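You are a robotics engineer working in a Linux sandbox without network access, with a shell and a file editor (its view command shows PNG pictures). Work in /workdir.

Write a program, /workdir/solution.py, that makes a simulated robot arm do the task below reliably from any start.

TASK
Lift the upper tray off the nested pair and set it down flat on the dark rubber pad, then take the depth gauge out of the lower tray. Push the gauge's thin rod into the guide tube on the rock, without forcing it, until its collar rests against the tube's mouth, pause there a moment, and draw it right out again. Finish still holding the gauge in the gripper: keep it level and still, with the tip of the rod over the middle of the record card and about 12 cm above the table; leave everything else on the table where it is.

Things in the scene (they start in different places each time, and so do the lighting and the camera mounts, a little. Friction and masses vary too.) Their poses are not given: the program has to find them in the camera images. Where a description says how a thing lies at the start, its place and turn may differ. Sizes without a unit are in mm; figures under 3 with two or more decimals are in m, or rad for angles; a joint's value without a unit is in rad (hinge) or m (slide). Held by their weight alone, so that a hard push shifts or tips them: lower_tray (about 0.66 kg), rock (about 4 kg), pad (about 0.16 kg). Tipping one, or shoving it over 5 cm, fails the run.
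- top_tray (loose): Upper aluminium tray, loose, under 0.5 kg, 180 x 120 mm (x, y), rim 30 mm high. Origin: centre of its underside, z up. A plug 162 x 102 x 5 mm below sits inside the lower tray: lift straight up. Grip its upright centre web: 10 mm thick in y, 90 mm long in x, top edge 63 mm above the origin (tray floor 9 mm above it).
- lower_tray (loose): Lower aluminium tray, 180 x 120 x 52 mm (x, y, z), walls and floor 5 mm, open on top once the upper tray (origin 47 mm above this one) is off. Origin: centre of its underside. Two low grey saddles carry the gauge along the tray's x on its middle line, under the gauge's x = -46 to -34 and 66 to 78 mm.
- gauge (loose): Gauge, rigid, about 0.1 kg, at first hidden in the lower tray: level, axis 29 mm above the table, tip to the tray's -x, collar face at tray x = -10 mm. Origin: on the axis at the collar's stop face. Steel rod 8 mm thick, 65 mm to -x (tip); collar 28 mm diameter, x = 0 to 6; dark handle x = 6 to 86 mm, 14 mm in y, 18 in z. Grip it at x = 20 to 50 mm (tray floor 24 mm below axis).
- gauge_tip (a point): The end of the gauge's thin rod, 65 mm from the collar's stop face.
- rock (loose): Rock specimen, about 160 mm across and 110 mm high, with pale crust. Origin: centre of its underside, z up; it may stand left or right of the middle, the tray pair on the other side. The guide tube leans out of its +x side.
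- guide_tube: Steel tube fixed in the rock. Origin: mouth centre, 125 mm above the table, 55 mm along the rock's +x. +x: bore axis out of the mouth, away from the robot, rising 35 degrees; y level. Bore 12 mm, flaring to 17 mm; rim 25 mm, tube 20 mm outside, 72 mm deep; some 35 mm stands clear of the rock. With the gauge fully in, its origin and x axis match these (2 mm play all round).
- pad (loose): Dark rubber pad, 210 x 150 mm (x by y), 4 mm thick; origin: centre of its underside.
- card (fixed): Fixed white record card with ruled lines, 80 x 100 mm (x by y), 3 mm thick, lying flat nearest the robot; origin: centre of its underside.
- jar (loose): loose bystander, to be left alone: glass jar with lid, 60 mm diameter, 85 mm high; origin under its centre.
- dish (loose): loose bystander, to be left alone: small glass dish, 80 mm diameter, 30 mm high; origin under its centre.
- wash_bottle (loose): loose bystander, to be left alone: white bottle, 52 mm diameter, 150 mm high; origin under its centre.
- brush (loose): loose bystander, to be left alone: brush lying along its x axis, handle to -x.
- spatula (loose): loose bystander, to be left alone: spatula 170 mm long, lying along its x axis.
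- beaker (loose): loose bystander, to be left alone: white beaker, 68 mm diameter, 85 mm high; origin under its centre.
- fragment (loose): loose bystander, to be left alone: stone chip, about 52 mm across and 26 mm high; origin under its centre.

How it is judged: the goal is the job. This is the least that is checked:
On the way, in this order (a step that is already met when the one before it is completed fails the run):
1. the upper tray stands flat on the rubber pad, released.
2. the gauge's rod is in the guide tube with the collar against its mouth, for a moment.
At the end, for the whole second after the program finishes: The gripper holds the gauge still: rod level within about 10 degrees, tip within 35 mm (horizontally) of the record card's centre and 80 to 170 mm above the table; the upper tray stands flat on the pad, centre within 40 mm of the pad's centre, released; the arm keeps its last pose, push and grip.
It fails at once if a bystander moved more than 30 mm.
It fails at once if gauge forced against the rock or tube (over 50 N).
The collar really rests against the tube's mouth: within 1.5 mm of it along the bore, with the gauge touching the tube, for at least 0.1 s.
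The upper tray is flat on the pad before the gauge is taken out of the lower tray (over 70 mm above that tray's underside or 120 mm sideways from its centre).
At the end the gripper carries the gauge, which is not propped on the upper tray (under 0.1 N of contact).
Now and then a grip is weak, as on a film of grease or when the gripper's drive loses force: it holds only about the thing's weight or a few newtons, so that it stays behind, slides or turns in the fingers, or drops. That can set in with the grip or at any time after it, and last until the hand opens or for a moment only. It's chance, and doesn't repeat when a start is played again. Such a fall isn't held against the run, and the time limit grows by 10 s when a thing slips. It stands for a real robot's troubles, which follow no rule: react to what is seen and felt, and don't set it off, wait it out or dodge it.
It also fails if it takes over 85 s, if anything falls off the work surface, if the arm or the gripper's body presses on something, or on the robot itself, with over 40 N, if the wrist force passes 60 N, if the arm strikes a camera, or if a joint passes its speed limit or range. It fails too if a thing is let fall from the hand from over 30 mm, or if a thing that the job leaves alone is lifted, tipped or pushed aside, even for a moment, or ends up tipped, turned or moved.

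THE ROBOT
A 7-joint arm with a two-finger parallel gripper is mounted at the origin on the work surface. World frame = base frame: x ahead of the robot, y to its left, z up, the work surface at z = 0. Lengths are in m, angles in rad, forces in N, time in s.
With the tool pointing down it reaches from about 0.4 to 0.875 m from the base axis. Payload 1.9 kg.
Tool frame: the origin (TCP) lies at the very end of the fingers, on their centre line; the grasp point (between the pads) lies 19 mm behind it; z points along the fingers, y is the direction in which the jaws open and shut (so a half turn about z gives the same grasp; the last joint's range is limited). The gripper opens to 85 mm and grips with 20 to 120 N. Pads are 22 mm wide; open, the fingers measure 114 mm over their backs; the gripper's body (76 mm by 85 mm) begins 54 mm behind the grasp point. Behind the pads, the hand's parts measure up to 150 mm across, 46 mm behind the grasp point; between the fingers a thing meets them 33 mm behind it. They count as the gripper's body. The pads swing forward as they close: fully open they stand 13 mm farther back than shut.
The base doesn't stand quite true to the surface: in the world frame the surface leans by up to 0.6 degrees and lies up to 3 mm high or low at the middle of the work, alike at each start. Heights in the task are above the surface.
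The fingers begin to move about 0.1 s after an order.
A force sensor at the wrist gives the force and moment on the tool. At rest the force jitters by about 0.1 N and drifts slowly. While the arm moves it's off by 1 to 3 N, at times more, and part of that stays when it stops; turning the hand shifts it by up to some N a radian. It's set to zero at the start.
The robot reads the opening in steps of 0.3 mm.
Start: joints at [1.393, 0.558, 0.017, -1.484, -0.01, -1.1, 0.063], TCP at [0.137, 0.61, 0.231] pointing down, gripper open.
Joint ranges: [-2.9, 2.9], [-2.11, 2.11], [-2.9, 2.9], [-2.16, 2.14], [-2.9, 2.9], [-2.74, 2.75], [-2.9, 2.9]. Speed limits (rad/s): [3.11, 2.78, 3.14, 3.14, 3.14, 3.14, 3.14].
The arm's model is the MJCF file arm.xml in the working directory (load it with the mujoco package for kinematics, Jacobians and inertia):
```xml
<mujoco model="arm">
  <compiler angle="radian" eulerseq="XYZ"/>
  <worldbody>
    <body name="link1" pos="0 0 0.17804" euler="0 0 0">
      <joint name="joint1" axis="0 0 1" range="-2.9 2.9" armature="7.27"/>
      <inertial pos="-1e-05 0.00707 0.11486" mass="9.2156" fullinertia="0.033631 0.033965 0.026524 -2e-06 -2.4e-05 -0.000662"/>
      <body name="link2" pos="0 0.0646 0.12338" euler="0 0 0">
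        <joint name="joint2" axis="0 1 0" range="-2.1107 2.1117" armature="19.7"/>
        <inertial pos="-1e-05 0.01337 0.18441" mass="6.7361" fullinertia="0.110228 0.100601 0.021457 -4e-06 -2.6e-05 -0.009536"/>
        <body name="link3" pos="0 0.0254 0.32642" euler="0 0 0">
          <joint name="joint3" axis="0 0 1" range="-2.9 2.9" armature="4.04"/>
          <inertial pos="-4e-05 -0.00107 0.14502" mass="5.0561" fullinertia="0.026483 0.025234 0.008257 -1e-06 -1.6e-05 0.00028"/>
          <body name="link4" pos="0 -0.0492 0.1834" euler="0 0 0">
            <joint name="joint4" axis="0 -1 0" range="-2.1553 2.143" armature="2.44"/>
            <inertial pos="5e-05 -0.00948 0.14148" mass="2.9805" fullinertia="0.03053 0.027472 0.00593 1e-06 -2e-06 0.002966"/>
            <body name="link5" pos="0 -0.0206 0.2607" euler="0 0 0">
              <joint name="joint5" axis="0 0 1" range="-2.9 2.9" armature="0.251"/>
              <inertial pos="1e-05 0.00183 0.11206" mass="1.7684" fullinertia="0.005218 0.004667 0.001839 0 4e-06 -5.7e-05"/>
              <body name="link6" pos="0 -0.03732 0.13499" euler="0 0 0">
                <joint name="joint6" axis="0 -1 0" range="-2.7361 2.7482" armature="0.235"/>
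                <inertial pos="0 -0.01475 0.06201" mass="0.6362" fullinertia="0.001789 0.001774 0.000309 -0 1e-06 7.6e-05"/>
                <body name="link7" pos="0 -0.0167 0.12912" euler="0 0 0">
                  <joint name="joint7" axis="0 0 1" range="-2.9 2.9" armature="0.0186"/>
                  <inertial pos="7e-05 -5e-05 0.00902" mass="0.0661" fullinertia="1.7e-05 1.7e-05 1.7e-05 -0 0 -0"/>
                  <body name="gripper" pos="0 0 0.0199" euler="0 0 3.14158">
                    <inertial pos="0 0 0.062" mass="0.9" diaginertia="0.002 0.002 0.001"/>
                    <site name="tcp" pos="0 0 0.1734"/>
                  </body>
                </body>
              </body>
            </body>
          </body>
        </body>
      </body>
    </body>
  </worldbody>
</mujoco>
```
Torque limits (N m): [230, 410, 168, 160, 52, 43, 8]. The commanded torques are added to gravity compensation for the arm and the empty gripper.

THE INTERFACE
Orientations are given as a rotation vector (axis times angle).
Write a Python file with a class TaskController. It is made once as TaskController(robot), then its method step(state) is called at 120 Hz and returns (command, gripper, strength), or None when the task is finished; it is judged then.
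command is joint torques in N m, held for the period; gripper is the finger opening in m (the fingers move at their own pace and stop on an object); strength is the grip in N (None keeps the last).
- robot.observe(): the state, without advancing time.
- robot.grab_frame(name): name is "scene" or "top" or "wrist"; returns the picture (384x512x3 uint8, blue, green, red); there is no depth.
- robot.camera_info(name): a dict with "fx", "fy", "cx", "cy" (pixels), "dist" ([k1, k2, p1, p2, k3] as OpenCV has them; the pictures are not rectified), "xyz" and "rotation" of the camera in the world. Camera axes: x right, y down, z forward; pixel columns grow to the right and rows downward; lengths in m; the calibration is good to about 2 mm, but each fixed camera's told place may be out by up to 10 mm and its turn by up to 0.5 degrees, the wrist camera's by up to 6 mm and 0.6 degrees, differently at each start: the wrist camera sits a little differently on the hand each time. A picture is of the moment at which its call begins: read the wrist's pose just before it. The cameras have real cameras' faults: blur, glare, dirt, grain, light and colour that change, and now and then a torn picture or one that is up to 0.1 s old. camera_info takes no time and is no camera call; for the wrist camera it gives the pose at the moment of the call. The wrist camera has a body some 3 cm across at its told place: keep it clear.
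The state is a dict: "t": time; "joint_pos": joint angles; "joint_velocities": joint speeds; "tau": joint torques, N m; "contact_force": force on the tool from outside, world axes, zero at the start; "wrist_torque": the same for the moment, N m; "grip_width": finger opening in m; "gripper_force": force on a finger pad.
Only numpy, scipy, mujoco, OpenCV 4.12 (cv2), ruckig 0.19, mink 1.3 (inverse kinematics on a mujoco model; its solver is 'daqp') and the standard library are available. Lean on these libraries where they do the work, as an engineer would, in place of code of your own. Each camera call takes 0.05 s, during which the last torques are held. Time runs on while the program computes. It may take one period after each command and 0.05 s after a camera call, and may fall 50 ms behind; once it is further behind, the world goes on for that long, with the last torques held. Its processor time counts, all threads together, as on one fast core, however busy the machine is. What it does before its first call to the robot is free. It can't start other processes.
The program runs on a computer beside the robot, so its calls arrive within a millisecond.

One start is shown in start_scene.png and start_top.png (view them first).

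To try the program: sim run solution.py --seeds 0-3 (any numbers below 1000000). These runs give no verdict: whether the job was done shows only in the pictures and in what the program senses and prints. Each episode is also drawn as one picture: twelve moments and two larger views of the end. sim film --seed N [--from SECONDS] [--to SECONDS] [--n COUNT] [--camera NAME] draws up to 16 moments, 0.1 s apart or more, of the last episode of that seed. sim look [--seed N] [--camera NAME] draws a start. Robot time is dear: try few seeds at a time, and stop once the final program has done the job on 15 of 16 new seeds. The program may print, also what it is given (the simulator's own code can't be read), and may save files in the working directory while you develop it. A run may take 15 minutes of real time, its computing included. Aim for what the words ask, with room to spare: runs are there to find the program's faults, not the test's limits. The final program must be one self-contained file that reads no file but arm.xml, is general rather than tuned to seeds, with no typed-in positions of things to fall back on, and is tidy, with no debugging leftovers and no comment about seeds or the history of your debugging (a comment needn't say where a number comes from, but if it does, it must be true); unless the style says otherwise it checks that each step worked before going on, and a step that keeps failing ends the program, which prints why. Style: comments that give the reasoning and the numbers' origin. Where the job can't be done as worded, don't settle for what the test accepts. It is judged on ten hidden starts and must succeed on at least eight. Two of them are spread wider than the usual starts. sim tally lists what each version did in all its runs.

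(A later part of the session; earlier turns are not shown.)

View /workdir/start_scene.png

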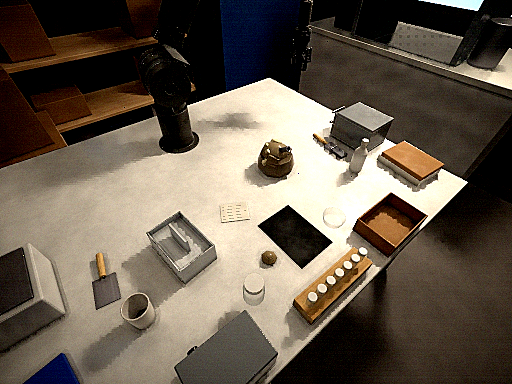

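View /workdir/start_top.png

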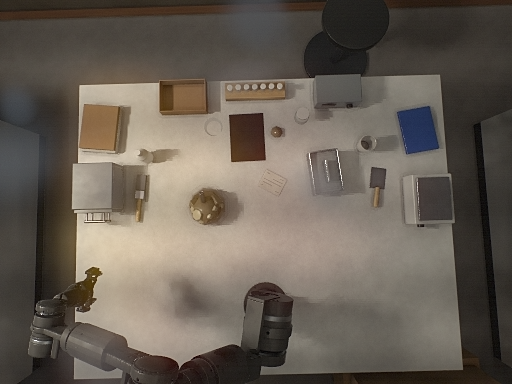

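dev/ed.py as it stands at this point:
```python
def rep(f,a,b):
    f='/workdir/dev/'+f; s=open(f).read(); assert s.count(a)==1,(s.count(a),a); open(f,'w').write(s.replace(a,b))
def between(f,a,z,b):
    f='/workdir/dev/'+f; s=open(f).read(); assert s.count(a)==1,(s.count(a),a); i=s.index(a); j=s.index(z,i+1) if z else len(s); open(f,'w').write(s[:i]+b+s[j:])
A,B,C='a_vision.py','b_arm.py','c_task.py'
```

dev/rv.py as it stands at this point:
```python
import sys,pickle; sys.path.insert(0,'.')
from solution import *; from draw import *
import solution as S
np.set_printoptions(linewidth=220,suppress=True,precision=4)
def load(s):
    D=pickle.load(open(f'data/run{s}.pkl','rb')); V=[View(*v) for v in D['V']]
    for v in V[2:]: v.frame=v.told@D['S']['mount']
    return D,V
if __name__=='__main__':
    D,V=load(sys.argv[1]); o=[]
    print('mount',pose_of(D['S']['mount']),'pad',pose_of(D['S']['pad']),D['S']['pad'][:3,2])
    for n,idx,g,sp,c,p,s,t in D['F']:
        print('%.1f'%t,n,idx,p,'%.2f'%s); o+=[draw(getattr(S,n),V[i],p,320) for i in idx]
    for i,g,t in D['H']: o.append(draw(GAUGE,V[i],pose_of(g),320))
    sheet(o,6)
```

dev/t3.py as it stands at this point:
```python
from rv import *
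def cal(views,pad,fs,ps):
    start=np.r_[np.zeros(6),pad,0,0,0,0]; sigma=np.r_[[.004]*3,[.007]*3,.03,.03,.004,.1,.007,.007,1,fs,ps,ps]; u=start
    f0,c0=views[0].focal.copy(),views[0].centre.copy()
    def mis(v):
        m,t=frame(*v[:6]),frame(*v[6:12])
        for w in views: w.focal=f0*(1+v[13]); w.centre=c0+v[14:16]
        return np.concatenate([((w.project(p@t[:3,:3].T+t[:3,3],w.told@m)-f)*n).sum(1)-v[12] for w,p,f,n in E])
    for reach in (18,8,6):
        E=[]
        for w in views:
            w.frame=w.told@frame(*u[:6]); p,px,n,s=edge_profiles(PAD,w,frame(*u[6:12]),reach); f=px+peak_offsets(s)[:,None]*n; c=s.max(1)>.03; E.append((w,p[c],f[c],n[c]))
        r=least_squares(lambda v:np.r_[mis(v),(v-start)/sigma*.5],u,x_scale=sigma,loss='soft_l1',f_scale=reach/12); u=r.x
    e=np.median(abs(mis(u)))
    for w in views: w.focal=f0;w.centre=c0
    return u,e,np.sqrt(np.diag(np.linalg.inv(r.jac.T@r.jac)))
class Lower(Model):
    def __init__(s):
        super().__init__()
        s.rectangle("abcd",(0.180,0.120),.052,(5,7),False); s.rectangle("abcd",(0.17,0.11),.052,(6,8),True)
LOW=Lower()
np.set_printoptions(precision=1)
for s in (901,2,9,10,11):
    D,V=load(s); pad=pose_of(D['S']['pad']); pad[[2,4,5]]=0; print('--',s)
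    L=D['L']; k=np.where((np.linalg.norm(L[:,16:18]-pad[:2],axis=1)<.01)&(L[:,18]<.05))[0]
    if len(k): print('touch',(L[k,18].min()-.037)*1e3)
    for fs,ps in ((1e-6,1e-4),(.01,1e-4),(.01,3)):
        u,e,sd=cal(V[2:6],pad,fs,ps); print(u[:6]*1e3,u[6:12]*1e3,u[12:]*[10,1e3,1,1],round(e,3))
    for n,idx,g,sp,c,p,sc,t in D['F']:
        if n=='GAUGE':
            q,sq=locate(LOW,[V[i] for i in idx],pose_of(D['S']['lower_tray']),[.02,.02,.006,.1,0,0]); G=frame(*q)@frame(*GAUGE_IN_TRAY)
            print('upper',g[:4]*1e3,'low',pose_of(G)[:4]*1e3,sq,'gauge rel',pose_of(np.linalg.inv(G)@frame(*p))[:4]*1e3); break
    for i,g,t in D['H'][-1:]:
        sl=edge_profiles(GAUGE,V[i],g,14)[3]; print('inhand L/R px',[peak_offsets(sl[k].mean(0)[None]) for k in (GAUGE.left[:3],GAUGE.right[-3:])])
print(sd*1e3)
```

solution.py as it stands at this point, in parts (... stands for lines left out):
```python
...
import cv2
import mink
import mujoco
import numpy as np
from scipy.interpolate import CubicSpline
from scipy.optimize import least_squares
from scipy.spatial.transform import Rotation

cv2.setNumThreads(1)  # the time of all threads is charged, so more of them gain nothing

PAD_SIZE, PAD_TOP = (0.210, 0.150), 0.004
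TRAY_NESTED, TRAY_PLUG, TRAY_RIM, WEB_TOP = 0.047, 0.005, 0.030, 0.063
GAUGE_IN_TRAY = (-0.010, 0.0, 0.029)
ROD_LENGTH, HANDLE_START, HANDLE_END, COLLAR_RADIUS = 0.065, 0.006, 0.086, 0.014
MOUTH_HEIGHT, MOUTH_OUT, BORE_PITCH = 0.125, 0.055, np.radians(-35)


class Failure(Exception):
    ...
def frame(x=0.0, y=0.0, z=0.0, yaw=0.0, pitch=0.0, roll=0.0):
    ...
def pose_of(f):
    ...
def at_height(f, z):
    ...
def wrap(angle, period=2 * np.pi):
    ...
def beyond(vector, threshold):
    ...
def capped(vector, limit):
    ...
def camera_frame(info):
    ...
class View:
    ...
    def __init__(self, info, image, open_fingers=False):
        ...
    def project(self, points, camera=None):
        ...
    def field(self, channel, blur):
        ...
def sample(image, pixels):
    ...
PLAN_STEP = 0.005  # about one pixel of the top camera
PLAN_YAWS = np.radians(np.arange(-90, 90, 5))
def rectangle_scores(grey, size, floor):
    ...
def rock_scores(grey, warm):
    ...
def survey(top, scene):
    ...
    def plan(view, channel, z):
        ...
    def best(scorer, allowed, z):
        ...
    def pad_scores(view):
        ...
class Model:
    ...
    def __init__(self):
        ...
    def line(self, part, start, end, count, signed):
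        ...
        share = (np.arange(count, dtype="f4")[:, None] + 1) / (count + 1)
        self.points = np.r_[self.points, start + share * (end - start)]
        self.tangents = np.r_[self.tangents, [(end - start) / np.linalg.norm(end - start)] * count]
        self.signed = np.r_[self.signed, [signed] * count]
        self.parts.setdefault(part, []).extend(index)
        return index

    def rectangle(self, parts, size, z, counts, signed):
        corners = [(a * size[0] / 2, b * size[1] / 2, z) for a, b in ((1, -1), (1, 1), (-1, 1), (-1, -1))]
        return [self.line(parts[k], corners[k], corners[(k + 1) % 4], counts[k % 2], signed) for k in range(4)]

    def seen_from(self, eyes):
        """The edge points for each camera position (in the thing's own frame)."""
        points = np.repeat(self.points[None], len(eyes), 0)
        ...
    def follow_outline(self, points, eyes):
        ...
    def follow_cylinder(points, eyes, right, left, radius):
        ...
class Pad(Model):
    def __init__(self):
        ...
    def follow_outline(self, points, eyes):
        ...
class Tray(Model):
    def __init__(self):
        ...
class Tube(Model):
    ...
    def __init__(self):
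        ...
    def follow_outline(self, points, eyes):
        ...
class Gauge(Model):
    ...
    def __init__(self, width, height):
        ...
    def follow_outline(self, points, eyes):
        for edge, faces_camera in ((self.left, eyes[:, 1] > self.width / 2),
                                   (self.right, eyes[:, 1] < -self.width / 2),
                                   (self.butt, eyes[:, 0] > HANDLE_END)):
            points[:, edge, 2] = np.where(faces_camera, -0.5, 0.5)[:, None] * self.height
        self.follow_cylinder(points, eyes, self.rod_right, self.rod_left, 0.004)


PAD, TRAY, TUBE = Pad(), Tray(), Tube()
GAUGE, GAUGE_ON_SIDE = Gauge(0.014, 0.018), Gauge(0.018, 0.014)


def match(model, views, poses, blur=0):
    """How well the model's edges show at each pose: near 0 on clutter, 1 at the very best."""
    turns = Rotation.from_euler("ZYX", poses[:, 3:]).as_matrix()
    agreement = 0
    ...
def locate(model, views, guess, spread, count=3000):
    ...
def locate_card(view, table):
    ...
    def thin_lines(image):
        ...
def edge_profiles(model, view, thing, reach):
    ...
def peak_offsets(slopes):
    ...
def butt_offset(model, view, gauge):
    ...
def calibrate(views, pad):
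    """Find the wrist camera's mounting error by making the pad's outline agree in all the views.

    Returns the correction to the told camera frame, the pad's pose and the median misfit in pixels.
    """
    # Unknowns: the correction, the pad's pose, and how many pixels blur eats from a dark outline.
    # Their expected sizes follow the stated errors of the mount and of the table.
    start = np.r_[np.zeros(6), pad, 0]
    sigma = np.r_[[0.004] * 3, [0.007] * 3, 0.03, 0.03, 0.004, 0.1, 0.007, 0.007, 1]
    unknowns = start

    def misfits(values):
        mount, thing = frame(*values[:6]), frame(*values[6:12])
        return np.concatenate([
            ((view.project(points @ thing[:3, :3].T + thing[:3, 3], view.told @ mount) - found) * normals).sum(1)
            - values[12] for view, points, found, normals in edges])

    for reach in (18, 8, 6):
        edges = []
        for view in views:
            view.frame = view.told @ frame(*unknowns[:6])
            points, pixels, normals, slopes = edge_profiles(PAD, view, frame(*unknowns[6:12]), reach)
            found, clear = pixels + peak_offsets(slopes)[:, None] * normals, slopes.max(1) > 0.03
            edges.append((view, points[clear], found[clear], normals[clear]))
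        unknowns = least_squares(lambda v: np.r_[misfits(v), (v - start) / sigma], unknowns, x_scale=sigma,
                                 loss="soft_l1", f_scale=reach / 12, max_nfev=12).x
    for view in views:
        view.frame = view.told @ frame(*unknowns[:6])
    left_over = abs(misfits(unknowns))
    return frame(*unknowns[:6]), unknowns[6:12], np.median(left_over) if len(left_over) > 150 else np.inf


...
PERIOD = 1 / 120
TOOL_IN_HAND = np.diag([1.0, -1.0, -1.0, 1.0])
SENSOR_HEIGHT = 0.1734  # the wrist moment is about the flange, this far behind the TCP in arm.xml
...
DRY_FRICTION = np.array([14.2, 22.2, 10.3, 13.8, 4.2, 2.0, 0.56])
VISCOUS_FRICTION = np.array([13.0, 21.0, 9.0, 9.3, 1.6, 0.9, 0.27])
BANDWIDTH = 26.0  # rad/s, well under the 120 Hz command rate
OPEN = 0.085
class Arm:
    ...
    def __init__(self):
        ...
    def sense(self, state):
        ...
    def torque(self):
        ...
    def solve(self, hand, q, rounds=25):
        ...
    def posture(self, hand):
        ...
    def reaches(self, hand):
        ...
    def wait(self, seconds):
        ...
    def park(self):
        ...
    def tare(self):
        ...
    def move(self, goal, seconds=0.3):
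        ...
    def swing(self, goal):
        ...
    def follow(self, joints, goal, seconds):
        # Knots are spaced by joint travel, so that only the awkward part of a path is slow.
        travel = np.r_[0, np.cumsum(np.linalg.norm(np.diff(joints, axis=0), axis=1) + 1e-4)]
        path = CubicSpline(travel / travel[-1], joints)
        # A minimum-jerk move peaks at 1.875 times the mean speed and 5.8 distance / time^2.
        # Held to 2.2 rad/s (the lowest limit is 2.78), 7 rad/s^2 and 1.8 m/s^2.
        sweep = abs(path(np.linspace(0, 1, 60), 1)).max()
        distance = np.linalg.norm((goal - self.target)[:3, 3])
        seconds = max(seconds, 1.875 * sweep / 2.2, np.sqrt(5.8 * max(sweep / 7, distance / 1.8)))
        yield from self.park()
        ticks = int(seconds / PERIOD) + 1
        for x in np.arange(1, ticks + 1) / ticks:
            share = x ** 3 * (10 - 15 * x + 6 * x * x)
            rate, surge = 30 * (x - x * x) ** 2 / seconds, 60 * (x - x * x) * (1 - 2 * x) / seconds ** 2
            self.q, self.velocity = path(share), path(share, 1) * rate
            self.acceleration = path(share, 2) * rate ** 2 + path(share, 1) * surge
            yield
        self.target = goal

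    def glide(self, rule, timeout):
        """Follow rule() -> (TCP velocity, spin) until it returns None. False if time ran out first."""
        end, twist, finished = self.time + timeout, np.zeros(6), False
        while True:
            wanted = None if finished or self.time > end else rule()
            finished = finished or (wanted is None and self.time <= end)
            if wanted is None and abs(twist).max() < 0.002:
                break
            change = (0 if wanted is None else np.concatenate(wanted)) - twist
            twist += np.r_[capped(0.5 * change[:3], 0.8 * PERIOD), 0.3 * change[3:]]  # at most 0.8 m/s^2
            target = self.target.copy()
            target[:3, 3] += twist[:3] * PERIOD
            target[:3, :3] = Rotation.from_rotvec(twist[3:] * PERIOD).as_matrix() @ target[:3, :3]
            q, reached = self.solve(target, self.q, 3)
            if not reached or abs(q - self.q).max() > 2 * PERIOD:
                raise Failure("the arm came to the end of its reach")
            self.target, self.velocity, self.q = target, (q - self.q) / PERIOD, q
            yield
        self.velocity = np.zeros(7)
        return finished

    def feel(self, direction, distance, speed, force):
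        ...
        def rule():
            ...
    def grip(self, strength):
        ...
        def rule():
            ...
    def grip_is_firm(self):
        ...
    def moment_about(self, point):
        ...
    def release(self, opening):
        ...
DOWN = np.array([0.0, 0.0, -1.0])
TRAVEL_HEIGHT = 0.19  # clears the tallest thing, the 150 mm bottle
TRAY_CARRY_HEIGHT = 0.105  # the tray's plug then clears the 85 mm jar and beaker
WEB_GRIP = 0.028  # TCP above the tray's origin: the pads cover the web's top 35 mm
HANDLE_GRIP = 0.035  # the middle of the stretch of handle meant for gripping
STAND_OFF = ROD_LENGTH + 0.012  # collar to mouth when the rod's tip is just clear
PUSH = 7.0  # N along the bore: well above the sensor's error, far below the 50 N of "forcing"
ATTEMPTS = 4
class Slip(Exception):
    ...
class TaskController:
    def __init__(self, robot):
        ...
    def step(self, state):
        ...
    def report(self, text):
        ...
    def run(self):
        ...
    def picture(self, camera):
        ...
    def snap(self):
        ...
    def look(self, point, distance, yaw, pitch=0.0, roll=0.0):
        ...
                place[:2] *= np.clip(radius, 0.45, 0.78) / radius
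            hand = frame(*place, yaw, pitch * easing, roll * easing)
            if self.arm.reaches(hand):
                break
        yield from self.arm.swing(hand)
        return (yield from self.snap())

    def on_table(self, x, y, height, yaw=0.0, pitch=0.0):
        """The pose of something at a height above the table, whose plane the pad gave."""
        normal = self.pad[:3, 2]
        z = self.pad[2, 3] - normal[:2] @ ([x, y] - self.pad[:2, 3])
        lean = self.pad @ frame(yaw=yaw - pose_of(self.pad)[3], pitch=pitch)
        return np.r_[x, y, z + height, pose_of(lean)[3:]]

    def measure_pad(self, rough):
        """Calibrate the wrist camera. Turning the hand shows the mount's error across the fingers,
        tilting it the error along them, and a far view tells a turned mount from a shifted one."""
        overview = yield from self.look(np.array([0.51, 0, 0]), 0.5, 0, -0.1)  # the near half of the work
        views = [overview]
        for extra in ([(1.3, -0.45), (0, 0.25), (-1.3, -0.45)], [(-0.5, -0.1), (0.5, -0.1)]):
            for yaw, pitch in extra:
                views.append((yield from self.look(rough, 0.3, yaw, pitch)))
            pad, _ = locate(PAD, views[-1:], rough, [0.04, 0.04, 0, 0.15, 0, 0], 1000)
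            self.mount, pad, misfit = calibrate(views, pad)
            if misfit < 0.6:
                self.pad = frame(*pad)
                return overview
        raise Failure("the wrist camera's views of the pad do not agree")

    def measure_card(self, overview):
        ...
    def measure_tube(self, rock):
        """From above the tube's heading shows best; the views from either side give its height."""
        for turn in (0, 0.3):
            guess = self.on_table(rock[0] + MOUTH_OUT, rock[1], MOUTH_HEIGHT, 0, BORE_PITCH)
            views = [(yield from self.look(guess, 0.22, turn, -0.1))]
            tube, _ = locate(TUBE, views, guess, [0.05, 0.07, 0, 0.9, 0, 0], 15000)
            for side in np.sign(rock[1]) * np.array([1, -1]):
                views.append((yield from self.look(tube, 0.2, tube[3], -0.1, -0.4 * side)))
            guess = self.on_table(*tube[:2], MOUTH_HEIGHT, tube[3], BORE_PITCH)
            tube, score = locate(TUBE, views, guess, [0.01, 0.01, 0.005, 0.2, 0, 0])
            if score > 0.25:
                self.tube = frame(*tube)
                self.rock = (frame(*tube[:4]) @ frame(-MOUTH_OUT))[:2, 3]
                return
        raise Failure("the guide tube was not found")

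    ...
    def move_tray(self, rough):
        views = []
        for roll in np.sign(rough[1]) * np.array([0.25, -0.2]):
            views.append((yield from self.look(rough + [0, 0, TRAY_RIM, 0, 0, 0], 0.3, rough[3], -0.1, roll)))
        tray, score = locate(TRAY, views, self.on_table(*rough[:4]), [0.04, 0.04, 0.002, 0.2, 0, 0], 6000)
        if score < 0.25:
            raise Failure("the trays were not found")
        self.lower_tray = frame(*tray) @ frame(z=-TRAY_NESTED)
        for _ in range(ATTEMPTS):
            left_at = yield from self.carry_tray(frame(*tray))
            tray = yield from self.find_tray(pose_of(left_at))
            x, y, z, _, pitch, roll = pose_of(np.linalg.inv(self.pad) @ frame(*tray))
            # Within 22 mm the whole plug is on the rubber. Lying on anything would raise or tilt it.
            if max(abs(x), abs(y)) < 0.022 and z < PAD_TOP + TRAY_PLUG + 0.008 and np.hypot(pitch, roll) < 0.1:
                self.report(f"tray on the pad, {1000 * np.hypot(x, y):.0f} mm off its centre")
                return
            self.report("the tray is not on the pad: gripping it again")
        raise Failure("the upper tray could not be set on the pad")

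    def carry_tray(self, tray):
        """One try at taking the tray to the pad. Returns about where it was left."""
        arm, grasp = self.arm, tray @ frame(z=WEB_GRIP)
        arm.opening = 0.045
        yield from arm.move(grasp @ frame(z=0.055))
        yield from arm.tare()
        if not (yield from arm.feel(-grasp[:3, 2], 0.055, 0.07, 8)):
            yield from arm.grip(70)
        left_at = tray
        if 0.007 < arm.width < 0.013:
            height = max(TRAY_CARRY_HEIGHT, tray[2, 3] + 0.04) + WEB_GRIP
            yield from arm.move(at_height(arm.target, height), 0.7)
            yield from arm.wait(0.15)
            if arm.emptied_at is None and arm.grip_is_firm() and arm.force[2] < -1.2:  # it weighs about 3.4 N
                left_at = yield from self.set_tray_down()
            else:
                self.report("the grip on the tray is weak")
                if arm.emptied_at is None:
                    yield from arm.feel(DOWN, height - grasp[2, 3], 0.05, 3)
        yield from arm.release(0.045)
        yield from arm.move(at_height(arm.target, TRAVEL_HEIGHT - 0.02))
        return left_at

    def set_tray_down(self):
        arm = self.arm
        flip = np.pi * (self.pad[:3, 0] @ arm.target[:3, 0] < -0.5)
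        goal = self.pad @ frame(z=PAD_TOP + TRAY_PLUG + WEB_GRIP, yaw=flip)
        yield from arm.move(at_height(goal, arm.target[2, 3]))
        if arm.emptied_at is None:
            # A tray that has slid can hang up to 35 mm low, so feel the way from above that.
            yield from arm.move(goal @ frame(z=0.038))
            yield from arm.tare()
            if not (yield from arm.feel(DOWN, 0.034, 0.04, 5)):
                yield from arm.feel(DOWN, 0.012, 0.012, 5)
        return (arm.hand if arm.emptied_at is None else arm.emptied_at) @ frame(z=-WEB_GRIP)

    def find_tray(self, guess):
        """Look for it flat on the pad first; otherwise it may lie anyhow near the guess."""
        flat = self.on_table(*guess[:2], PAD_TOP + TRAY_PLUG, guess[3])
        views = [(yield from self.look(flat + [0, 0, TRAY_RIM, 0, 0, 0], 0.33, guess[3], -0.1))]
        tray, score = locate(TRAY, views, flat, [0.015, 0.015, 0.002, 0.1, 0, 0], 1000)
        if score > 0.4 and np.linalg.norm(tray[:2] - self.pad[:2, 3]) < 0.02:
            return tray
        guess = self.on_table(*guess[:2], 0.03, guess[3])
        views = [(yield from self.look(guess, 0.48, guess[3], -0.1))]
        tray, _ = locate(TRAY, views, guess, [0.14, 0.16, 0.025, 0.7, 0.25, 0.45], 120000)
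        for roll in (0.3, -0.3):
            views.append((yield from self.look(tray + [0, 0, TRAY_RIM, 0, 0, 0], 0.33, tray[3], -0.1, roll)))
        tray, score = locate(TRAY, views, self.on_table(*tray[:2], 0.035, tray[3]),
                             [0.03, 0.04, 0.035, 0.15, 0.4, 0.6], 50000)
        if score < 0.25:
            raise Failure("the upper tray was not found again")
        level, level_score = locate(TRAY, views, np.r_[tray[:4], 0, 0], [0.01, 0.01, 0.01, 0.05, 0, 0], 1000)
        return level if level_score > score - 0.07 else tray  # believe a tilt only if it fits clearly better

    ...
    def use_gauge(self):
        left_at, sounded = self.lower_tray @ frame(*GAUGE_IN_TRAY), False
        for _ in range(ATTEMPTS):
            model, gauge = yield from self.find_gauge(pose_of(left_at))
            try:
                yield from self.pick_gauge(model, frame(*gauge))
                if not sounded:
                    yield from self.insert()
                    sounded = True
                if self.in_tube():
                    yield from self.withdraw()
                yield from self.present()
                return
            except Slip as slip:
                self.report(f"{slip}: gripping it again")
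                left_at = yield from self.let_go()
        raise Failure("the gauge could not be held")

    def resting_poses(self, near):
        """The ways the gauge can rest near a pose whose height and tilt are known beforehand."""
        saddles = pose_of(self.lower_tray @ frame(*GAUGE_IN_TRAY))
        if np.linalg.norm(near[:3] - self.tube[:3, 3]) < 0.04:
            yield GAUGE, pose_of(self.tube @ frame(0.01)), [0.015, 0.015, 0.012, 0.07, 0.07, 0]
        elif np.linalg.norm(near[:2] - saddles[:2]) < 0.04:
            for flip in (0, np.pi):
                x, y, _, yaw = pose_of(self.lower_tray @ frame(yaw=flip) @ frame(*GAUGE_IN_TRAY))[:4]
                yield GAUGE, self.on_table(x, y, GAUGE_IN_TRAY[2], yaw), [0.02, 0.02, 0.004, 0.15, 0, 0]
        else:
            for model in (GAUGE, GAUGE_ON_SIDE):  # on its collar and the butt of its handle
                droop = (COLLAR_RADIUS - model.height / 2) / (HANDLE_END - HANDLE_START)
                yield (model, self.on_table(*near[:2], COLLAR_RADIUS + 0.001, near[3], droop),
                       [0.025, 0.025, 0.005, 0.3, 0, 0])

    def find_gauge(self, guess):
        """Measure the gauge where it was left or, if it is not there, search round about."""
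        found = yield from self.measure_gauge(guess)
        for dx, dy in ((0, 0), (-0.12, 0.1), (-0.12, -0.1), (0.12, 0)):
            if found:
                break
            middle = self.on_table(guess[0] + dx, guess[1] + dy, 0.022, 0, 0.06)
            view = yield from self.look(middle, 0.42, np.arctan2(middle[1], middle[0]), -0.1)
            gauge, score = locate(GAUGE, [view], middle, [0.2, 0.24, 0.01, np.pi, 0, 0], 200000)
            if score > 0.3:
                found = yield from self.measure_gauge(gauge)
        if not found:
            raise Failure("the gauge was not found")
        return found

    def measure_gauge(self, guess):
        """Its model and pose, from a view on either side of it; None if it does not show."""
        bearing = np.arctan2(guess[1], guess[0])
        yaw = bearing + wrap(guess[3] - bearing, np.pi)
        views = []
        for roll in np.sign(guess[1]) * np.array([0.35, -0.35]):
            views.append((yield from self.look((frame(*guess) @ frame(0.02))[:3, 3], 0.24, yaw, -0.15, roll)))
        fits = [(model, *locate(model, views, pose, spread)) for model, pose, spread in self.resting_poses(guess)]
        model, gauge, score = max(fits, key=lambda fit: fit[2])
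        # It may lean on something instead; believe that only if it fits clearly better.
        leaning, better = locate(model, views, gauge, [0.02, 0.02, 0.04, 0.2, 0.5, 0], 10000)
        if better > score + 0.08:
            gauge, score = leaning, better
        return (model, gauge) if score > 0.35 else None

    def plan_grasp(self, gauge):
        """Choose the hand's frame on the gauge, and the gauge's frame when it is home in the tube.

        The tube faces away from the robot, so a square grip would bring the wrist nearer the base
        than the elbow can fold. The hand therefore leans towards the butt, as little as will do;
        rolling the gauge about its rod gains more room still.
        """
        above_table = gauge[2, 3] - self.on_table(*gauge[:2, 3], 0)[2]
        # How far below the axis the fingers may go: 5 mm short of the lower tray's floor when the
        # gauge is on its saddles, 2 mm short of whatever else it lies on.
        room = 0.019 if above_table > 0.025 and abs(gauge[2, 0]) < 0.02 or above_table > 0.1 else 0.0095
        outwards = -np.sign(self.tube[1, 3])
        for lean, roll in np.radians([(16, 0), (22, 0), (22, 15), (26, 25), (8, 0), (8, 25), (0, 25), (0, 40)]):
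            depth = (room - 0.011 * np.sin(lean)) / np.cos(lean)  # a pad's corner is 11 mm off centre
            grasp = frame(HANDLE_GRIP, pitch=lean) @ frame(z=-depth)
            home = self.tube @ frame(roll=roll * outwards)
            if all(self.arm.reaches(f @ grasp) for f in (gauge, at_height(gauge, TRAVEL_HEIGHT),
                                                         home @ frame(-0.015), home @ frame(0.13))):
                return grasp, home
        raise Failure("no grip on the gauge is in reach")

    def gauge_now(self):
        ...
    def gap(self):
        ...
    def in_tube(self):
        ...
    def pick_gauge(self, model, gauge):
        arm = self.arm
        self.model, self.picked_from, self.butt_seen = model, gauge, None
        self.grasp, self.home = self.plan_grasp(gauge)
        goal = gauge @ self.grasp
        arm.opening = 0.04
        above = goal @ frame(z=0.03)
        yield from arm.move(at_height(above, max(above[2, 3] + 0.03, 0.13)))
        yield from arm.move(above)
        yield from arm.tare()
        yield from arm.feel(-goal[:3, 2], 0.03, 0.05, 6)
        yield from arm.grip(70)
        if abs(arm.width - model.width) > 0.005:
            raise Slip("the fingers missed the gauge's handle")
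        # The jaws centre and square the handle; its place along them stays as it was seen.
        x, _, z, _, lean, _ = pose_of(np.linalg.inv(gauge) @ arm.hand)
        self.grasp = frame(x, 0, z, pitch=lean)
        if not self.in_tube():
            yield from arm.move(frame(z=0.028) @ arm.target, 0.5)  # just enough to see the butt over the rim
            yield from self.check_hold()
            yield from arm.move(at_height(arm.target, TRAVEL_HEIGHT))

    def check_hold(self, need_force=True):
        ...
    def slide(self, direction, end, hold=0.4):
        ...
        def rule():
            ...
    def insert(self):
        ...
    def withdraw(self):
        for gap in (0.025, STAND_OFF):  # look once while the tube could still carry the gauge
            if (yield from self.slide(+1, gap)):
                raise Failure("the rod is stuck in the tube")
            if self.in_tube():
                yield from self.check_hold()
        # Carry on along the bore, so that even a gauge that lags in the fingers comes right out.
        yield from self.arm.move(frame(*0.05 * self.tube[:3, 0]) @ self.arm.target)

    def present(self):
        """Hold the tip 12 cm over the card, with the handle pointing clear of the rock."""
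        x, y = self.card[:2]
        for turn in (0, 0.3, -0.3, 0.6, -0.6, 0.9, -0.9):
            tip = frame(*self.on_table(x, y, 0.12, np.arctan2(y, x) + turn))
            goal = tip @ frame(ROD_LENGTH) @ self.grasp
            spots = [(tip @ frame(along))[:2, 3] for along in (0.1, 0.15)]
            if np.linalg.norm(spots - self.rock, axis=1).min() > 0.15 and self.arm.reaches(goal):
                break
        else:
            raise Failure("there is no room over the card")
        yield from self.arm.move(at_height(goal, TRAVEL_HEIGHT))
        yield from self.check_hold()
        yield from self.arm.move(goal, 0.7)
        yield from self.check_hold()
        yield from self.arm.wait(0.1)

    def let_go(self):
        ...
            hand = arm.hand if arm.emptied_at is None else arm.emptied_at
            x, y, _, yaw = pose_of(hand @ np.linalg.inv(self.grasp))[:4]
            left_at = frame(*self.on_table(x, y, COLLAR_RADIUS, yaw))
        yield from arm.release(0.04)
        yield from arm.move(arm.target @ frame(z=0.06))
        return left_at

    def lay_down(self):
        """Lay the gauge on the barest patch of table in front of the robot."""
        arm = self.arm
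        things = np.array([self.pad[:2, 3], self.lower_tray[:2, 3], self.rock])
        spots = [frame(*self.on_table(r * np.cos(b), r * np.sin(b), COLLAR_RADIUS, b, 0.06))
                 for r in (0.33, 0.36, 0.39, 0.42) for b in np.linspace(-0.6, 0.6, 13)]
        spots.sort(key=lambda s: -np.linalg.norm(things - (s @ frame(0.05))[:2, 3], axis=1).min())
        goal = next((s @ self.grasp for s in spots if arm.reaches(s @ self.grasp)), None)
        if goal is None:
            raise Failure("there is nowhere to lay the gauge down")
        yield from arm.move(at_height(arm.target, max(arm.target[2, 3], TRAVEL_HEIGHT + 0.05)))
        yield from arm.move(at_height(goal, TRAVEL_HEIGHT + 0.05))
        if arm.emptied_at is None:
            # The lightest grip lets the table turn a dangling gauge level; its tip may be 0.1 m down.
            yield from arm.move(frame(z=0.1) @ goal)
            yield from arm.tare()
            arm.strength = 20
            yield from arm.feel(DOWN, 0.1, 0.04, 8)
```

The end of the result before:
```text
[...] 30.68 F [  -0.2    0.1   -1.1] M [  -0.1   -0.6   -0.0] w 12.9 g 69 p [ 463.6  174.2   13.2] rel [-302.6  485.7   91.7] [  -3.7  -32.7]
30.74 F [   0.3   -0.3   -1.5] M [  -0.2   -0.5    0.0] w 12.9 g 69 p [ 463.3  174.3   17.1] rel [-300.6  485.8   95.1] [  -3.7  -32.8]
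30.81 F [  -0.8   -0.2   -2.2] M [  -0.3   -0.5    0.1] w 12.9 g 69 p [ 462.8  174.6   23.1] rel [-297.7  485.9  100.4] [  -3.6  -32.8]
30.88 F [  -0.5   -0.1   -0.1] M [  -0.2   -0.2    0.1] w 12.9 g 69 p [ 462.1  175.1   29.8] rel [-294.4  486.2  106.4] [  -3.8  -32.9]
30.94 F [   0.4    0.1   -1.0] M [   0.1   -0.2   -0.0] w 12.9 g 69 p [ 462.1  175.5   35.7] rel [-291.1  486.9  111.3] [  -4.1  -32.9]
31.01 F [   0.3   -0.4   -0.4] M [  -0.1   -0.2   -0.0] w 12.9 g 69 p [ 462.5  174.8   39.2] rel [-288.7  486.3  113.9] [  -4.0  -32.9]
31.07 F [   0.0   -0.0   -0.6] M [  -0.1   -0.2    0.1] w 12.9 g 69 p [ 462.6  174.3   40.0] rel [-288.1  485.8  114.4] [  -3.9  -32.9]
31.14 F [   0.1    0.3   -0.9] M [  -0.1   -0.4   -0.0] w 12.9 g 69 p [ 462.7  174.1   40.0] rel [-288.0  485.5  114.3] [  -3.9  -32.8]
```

```bash
cd /workdir; python - <<'E'
s=open('dev/t3.py').read()
s=s.replace("; w.centre=c0+v[14:16]","").replace("w.project(p@t","w.project((p*[1+v[14]/210,1+v[15]/150,1])@t").replace("((1e-6,1e-4),(.01,1e-4),(.01,3))","((1e-6,1e-4),(1e-6,1.5),(.01,1.5))")
s=s[:s.index("    for n,idx,g,sp")]
s+='''        for v in V[2:]: v.frame=v.told@frame(*u[:6]); v.focal=np.array([348.056,347.136])*(1+u[13])
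        n,idx,g,sp,c,p,sc,t=D['F'][2]; q,sq=locate(TUBE,[V[i] for i in idx],g,sp); print('      tube',q[:4]*1e3,round(sq,3),end=' ')
        for i,g,t in D['H'][-1:]:
            sl=edge_profiles(GAUGE,V[i],g,14)[3]; print('inhand L/R px',[peak_offsets(sl[k].mean(0)[None]) for k in (GAUGE.left[:3],GAUGE.right[-3:])],end='')
        print()
        for v in V[2:]: v.focal=np.array([348.056,347.136])
'''
open('dev/t4.py','w').write(s)
E
python dev/t4.py
```

```text
-- 901
[ 4.2 -0.2  1.4  5.6  1.5  7.7] [711.5  23.5  -3.8 -97.   -2.1   4. ] [ 4.3  0.   0.  -0. ] 0.174
      tube [573.7 376.1 123.7  11.9] 0.557 
[ 4.8 -2.8 -0.4  6.6 -0.3 -0.1] [711.6  23.5  -4.1 -98.1   1.7   1.2] [-1.4  0.   0.5 -0.8] 0.12
      tube [574.9 375.9 123.9  -6. ] 0.563 
[ 4.6 -1.7 -3.8  6.2  0.3  3. ] [711.6  23.5  -4.2 -97.8   0.9   0.6] [ 2.9 10.6  1.4  0.1] 0.089
      tube [574.6 375.9 124.    3.6] 0.565 
-- 2
touch -6.491321092627393
[-0.2 -5.5 -3.4 -7.2 -3.5 -5. ] [ 529.6  -85.6   -2.  -291.7    9.1   -2.1] [-1.4 -0.  -0.   0. ] 0.273
      tube [ 613.1 -356.8  124.8 -336.5] 0.408 inhand L/R px [array([-1.4]), array([-0.7])]
[-0.2 -3.7 -1.5  3.3 -3.6  1.1] [ 529.5  -85.8   -1.9 -302.3    6.5    7.8] [ 3.8 -0.  -0.5  1.2] 0.143
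      tube [ 612.3 -356.6  124.5 -346.6] 0.409 inhand L/R px [array([-1.1]), array([-1.5])]
[-0.1 -3.8 -1.1  3.2 -3.9  0.9] [ 529.5  -85.8   -1.9 -302.3    6.5    8. ] [ 3.2 -1.5 -0.6  1.1] 0.142
      tube [ 612.3 -356.6  124.5 -343.4] 0.409 inhand L/R px [array([-1.3]), array([-1.5])]
-- 9
touch -10.059057273772341
[  0.2  -4.4  -0.8   2.9  -8.  -15.6] [ 694.6   35.6   -3.8 -347.4   11.6   -0.2] [-5.3 -0.  -0.   0. ] 0.174
      tube [530.1 321.4 124.6 330.4] 0.537 inhand L/R px [array([-6.]), array([4.9])]
[-1.1 -1.2  1.8  1.7 -3.8 -6. ] [ 694.5   35.4   -3.6 -346.1    7.2    7.9] [ 0.6  0.  -0.9  0.7] 0.1
      tube [528.7 321.4 124.1 328.5] 0.531 inhand L/R px [array([-4.3]), array([1.5])]
[-1.1 -1.1  1.7  1.7 -3.7 -5.9] [ 694.5   35.4   -3.6 -346.1    7.1    7.9] [ 0.7  0.3 -0.8  0.7] 0.098
      tube [528.6 321.4 124.1 327.1] 0.531 inhand L/R px [array([-4.3]), array([1.5])]
-- 10
touch -8.546546829432199
[ 4.2 -5.5 -5.6  7.1  2.1 -8.2] [717.3 -57.1  -3.8 -91.3  11.6   4. ] [-2. -0. -0.  0.] 0.196
      tube [ 487.4 -296.6  125.3  247.7] 0.619 inhand L/R px [array([-3.2]), array([0.6])]
[ 3.8 -2.6 -3.3  7.2  3.3  0.1] [717.2 -57.1  -3.5 -91.2   7.4   6.6] [ 2.7 -0.  -0.9  0.5] 0.106
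      tube [ 486.1 -296.6  125.3  249.4] 0.617 inhand L/R px [array([-2.8]), array([-0.3])]
[ 3.9 -2.9 -2.5  7.2  3.1 -0.6] [717.2 -57.1  -3.5 -91.4   7.6   6.9] [ 1.9 -2.4 -1.1  0.3] 0.101
      tube [ 486.1 -296.7  125.1  249.5] 0.617 inhand L/R px [array([-2.9]), array([-0.4])]
-- 11
touch -5.19090123298676
[-1.2 -6.2 -5.1 -8.4 -5.6 -5.4] [552.6 -90.   -1.9  -3.2   8.6   3.6] [-0.1 -0.  -0.   0. ] 0.26
      tube [ 602.8 -362.5  124.9 -255.7] 0.432 inhand L/R px [array([-4.1]), array([-1.2])]
[-0.6 -3.7 -4.2  4.1 -7.5  2.5] [552.5 -90.3  -1.6 -16.4   5.9   7.8] [ 5.1 -0.  -0.1  1.4] 0.095
      tube [ 601.8 -362.6  124.7 -262.3] 0.434 inhand L/R px [array([-4.4]), array([-0.3])]
[-0.5 -3.9 -3.4  3.7 -8.   1.9] [552.5 -90.3  -1.6 -16.1   5.9   7.8] [ 4.  -2.7 -0.2  1.2] 0.093
      tube [ 601.8 -362.6  124.8 -266.8] 0.434 inhand L/R px [array([-4.7]), array([-0.4])]
```

```bash
cd /workdir/dev; python - <<'E'
from ed import *
rep(A,'TRAY_NESTED, TRAY_PLUG, TRAY_RIM, WEB_TOP = 0.047, 0.005, 0.030, 0.063','TRAY_NESTED, TRAY_RIM, WEB_TOP = 0.047, 0.030, 0.063')
s=open(C).read(); open(C,'w').write(s.replace('PAD_TOP + TRAY_PLUG','PAD_TOP'))
between(A,'    # Unknowns: the correction','    for reach in (18','''    # Unknowns: the correction, the pad's pose, how many pixels blur eats from a dark outline, and how
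    # much its shadow stretches the pad each way. The first two groups' expected sizes follow the
    # stated errors of the mount, the fixed cameras and the table.
    start = np.r_[np.zeros(6), pad, 0, 1, 1]
    sigma = np.r_[[0.004] * 3, [0.007] * 3, 0.03, 0.03, 0.004, 0.1, 0.005, 0.005, 1, 0.01, 0.01]
    unknowns = start

    def misfits(values):
        mount, thing = frame(*values[:6]), frame(*values[6:12]) @ np.diag([*values[13:], 1, 1])
        return np.concatenate([
            ((view.project(points @ thing[:3, :3].T + thing[:3, 3], view.told @ mount) - found) * normals).sum(1)
            - values[12] for view, points, found, normals in edges])

''')
rep(A,'''    def rectangle(self, parts, size, z, counts, signed):
        corners = [(a * size[0] / 2,''','''    def rectangle(self, parts, size, z, counts, signed, x=0.0):
        corners = [(x + a * size[0] / 2,''')
rep(A,'''PAD, TRAY, TUBE = Pad(), Tray(), Tube()
''','''class CradledGauge(Gauge):
    """The gauge on its saddles. The lower tray's rim steadies the fit when the inside is gloomy."""

    def __init__(self):
        super().__init__(0.014, 0.018)
        x, rim = -GAUGE_IN_TRAY[0], 0.052 - GAUGE_IN_TRAY[2]
        self.rectangle("abcd", (0.180, 0.120), rim, (5, 7), False, x)
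        self.rectangle("abcd", (0.170, 0.110), rim, (6, 8), True, x)


PAD, TRAY, TUBE, CRADLED_GAUGE = Pad(), Tray(), Tube(), CradledGauge()
''')
between(C,'    def on_table(','    def measure_pad','''    def on_table(self, x, y, height, yaw=0.0, pitch=0.0):
        """The pose of something at a height above the table, which leans a little."""
        slope_x, slope_y, level = np.linalg.lstsq(self.table_facts[:, :3], self.table_facts[:, 3], rcond=None)[0]
        surface = frame(x, y, level + slope_x * x + slope_y * y + height, 0, -slope_x, slope_y)
        return pose_of(surface @ frame(yaw=yaw, pitch=pitch))

    def learn_table(self, pose, height):
        """Add a thing of known height to the fit of the table's plane, as good to 1 mm."""
        self.table_facts = np.r_[self.table_facts, np.array([[*pose[:2], 1, pose[2] - height]]) / 0.001]

''')
rep(C,'''                self.pad = frame(*pad)
''','''                self.pad = frame(*pad)
                # The pad's own tilt is only good to about 0.005; the tube and the trays refine it.
                self.table_facts = np.c_[np.eye(2, 3), -self.pad[:2, 2]] / 0.005
                self.learn_table(pad, 0)
''')
rep(C,'[0.01, 0.01, 0.005, 0.2, 0, 0]','[0.01, 0.01, 0.008, 0.2, 0, 0]')
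rep(C,'''                self.tube = frame(*tube)
''','''                self.tube = frame(*tube)
                self.learn_table(tube, MOUTH_HEIGHT)
''')
rep(C,'[0.04, 0.04, 0.002, 0.2, 0, 0]','[0.04, 0.04, 0.005, 0.2, 0, 0]')
rep(C,'''frame(z=-TRAY_NESTED)
''','''frame(z=-TRAY_NESTED)
        self.learn_table(tray, TRAY_NESTED)
''')
rep(C,'''            if not (yield from arm.feel(DOWN, 0.034, 0.04, 5)):
                yield from arm.feel(DOWN, 0.012, 0.012, 5)
''','''            landed = (yield from arm.feel(DOWN, 0.034, 0.03, 4)) or (yield from arm.feel(DOWN, 0.01, 0.012, 4))
            if not landed:
                self.report("no touchdown was felt under the tray")
''')
between(C,'        """Look for it flat on the pad first','        guess = self.on_table(*guess[:2], 0.03','''        """Look for it flat on the pad or still nested; otherwise it may lie anyhow near the guess."""
        for base, height in ((self.pad, PAD_TOP), (self.lower_tray, TRAY_NESTED)):
            if np.linalg.norm(guess[:2] - base[:2, 3]) < 0.015:
                flat = pose_of(base @ frame(z=height))
                view = yield from self.look(flat + [0, 0, TRAY_RIM, 0, 0, 0], 0.33, flat[3], -0.1)
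                tray, score = locate(TRAY, [view], flat, [0.015, 0.015, 0.002, 0.1, 0, 0], 1000)
                if score > 0.5:
                    return tray
''')
between(C,'    def resting_poses','    def find_gauge','')
between(C,'''        fits = [(model, *locate(model, views, pose, spread))''','    def plan_grasp','''        # Where it rests fixes its tilt, or more. A freer fit is believed only if clearly better.
        if np.linalg.norm(guess[:3] - self.tube[:3, 3]) < 0.04:
            gauge, score = locate(GAUGE, views, pose_of(self.tube @ frame(0.015)), [0.02, 0.02, 0.015, 0.07, 0.07, 0])
            return (GAUGE, gauge) if score > 0.3 else None
        fits = []
        if np.linalg.norm(guess[:2] - self.lower_tray[:2, 3]) < 0.05:
            cradled = self.on_table(*guess[:2], GAUGE_IN_TRAY[2], guess[3])
            cradled, _ = locate(CRADLED_GAUGE, views, cradled, [0.03, 0.03, 0.003, 0.2, 0, 0])
            slid = np.array([pose_of(frame(*cradled) @ frame(x)) for x in np.arange(-0.01, 0.01, 0.0003)])
            scores = match(GAUGE, views, slid)
            fits.append((scores.max() + 0.14, GAUGE, slid[scores.argmax()]))
        for model in (GAUGE, GAUGE_ON_SIDE):  # lying on its collar and the butt of its handle
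            droop = (COLLAR_RADIUS - model.height / 2) / (HANDLE_END - HANDLE_START)
            lying = self.on_table(*guess[:2], COLLAR_RADIUS + 0.002, guess[3], droop)
            lying, score = locate(model, views, lying, [0.03, 0.03, 0.005, 0.4, 0, 0], 5000)
            fits.append((score + 0.07, model, lying))
        leaning = self.on_table(*guess[:2], 0.04, guess[3])
        leaning, score = locate(GAUGE, views, leaning, [0.03, 0.03, 0.03, 0.4, 0.5, 0], 30000)
        fits.append((score, GAUGE, leaning))
        score, model, gauge = max(fits, key=lambda fit: fit[0])
        return (model, gauge) if score > 0.42 else None

''')
rep(C,'''        arm.opening = 0.04
        above = goal @ frame(z=0.03)
        yield from arm.move(at_height(above, max(above[2, 3] + 0.03, 0.13)))
        yield from arm.move(above)
        yield from arm.tare()
        yield from arm.feel(-goal[:3, 2], 0.03, 0.05, 6)
''','''        arm.opening = 0.034
        above = goal @ frame(z=0.055)  # the fingers are still over the trays' rims here
        yield from arm.move(at_height(above, max(above[2, 3] + 0.02, 0.15)))
        yield from arm.move(above)
        yield from arm.tare()
        yield from arm.feel(-goal[:3, 2], 0.055, 0.045, 5)
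''')
rep(C,'arm.feel(-grasp[:3, 2], 0.055, 0.07, 8)','arm.feel(-grasp[:3, 2], 0.045, 0.05, 6)')
rep(C,'arm.move(grasp @ frame(z=0.055))','arm.move(grasp @ frame(z=0.045))')
rep(C,'arm.feel(DOWN, height - grasp[2, 3], 0.05, 3)','arm.feel(DOWN, height - grasp[2, 3], 0.04, 3)')
rep(C,'''        yield from self.arm.move(at_height(goal, TRAVEL_HEIGHT))
''','''        yield from self.arm.move(at_height(goal, TRAVEL_HEIGHT))
        self.butt_seen = None  # a slight shift no longer matters, so long as it has stopped
''')
between(C,'''        if self.in_tube():
            if arm.emptied_at is None:''','    def lay_down','''        if arm.emptied_at is None:
            lifted = (self.gauge_now() - self.picked_from)[:3, 3]
            if self.in_tube():
                yield from self.slide(-1, 0)
            elif np.linalg.norm(lifted) < 0.06:
                yield from arm.feel(DOWN, lifted[2], 0.03, 5)
            else:
                yield from self.lay_down()
        left_at = (arm.hand if arm.emptied_at is None else arm.emptied_at) @ np.linalg.inv(self.grasp)
        yield from arm.release(0.034)
        yield from arm.move(arm.target @ frame(z=0.06))
        x, y, z = (np.linalg.inv(self.tube) @ left_at)[:3, 3]
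        if x < STAND_OFF and np.hypot(y, z) < 0.012:
            return self.tube
        x, y, _, yaw = pose_of(left_at)[:4]
        return frame(*self.on_table(x, y, COLLAR_RADIUS, yaw))

''')
rep(C,'TRAVEL_HEIGHT + 0.05)))\n','TRAVEL_HEIGHT + 0.04)), 1.0)\n')
rep(C,'at_height(goal, TRAVEL_HEIGHT + 0.05))\n','at_height(goal, TRAVEL_HEIGHT + 0.04), 1.5)\n')
rep(C,'"""Lay the gauge on the barest patch of table in front of the robot."""','"""Lay the gauge on the barest patch of table in front of the robot, gently, as it is loose."""')
rep(B,'''            twist += np.r_[capped(0.5 * change[:3], 0.8 * PERIOD), 0.3 * change[3:]]  # at most 0.8 m/s^2''','''            twist += np.r_[capped(0.6 * change[:3], (3.0 if finished else 0.8) * PERIOD), 0.3 * change[3:]]  # m/s^2''')
rep(B,'''            self.acceleration = path(share, 2) * rate ** 2 + path(share, 1) * surge
''','''            self.acceleration = path(share, 2) * rate ** 2 + path(share, 1) * surge
            if np.linalg.norm(self.force) > 40:
                raise Failure("the hand ran into something")
''')
E
cd ..; cat dev/a_vision.py dev/b_arm.py dev/c_task.py > solution.py; cat > dev/t5.py <<'E'
from rv import *
for s in (2,9,10,11):
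    D,V=load(s); pad=pose_of(D['S']['pad']); pad[[2,4,5]]=0
    m,pad,e=calibrate(V[2:6],pad)
    for v in V[2:]: v.frame=v.told@m
    n,idx,g,sp,c,p,sc,t=[f for f in D['F'] if f[0]=='GAUGE'][0]; vs=[V[i] for i in idx]
    q,sq=locate(CRADLED_GAUGE,vs,g,[.03,.03,.003,.2,0,0]); print(s,e,g,q,sq,match(GAUGE,vs,q[None]))
    for mm in (GAUGE,GAUGE_ON_SIDE): print('   ',locate(mm,vs,g+[0,0,-.013,0,.07,0],[0.03, 0.03, 0.005, 0.4, 0, 0], 5000))
    print('   ',locate(GAUGE,vs,g+[0,0,.011,0,0,0],[0.03, 0.03, 0.03, 0.4, 0.5, 0], 30000))
    L=D['L']; f=np.linalg.norm(L[:,31:34],axis=1); print(L[f.argmax(),0],f.max())
E
python dev/t5.py
```

```text
2 0.15391972702745593 [ 0.4801  0.2442  0.0275 -0.5606  0.0062 -0.0033] [ 0.4784  0.2445  0.0292 -0.5615  0.0062 -0.0033] 0.53673446 [0.5252]
    (array([ 0.474 ,  0.2405,  0.0173, -0.6019,  0.0762, -0.0033]), np.float32(0.38830456))
    (array([ 0.4742,  0.2407,  0.0185, -0.6008,  0.0762, -0.0033]), np.float32(0.41760007))
    (array([ 0.4789,  0.2455,  0.0335, -0.5845,  0.0644, -0.0033]), np.float32(0.5398586))
28.6583 17.717041140032887
9 0.09986478530724935 [ 0.5222 -0.2199  0.0261  0.3605  0.0082  0.0066] [ 0.5237 -0.2183  0.0278  0.3558  0.0082  0.0066] 0.511003 [0.4881]
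    (array([ 0.5229, -0.2242,  0.0152,  0.3236,  0.0782,  0.0066]), np.float32(0.3451765))
    (array([ 0.523 , -0.2243,  0.0154,  0.3173,  0.0782,  0.0066]), np.float32(0.35226092))
    (array([ 0.5241, -0.2181,  0.028 ,  0.355 , -0.0253,  0.0066]), np.float32(0.50379705))
16.425 19.437461928501396
10 0.09714865022688124 [ 0.5932  0.3415  0.028  -0.2467  0.0111  0.001 ] [ 0.5924  0.3412  0.0271 -0.2361  0.0111  0.001 ] 0.54144216 [0.5617]
    (array([ 0.5889,  0.3358,  0.0156, -0.2801,  0.0811,  0.001 ]), np.float32(0.47710893))
    (array([ 0.5889,  0.336 ,  0.0157, -0.2774,  0.0811,  0.001 ]), np.float32(0.49822524))
    (array([ 0.5922,  0.3408,  0.0278, -0.2391,  0.0037,  0.001 ]), np.float32(0.57432973))
17.9 18.171190104660482
11 0.10025517411969237 [ 0.4354  0.1844  0.0287 -0.2837  0.0074  0.0007] [ 0.4345  0.1839  0.0281 -0.3204  0.0074  0.0007] 0.4555268 [0.4118]
    (array([ 0.4324,  0.1899,  0.0107, -0.2939,  0.0774,  0.0007]), np.float32(0.38640723))
    (array([ 0.4431,  0.1883,  0.0128, -0.2642,  0.0774,  0.0007]), np.float32(0.37613025))
    (array([ 0.4451,  0.2077,  0.0697, -0.295 ,  0.2834,  0.0007]), np.float32(0.36580285))
22.6833 24.2702490960092
```

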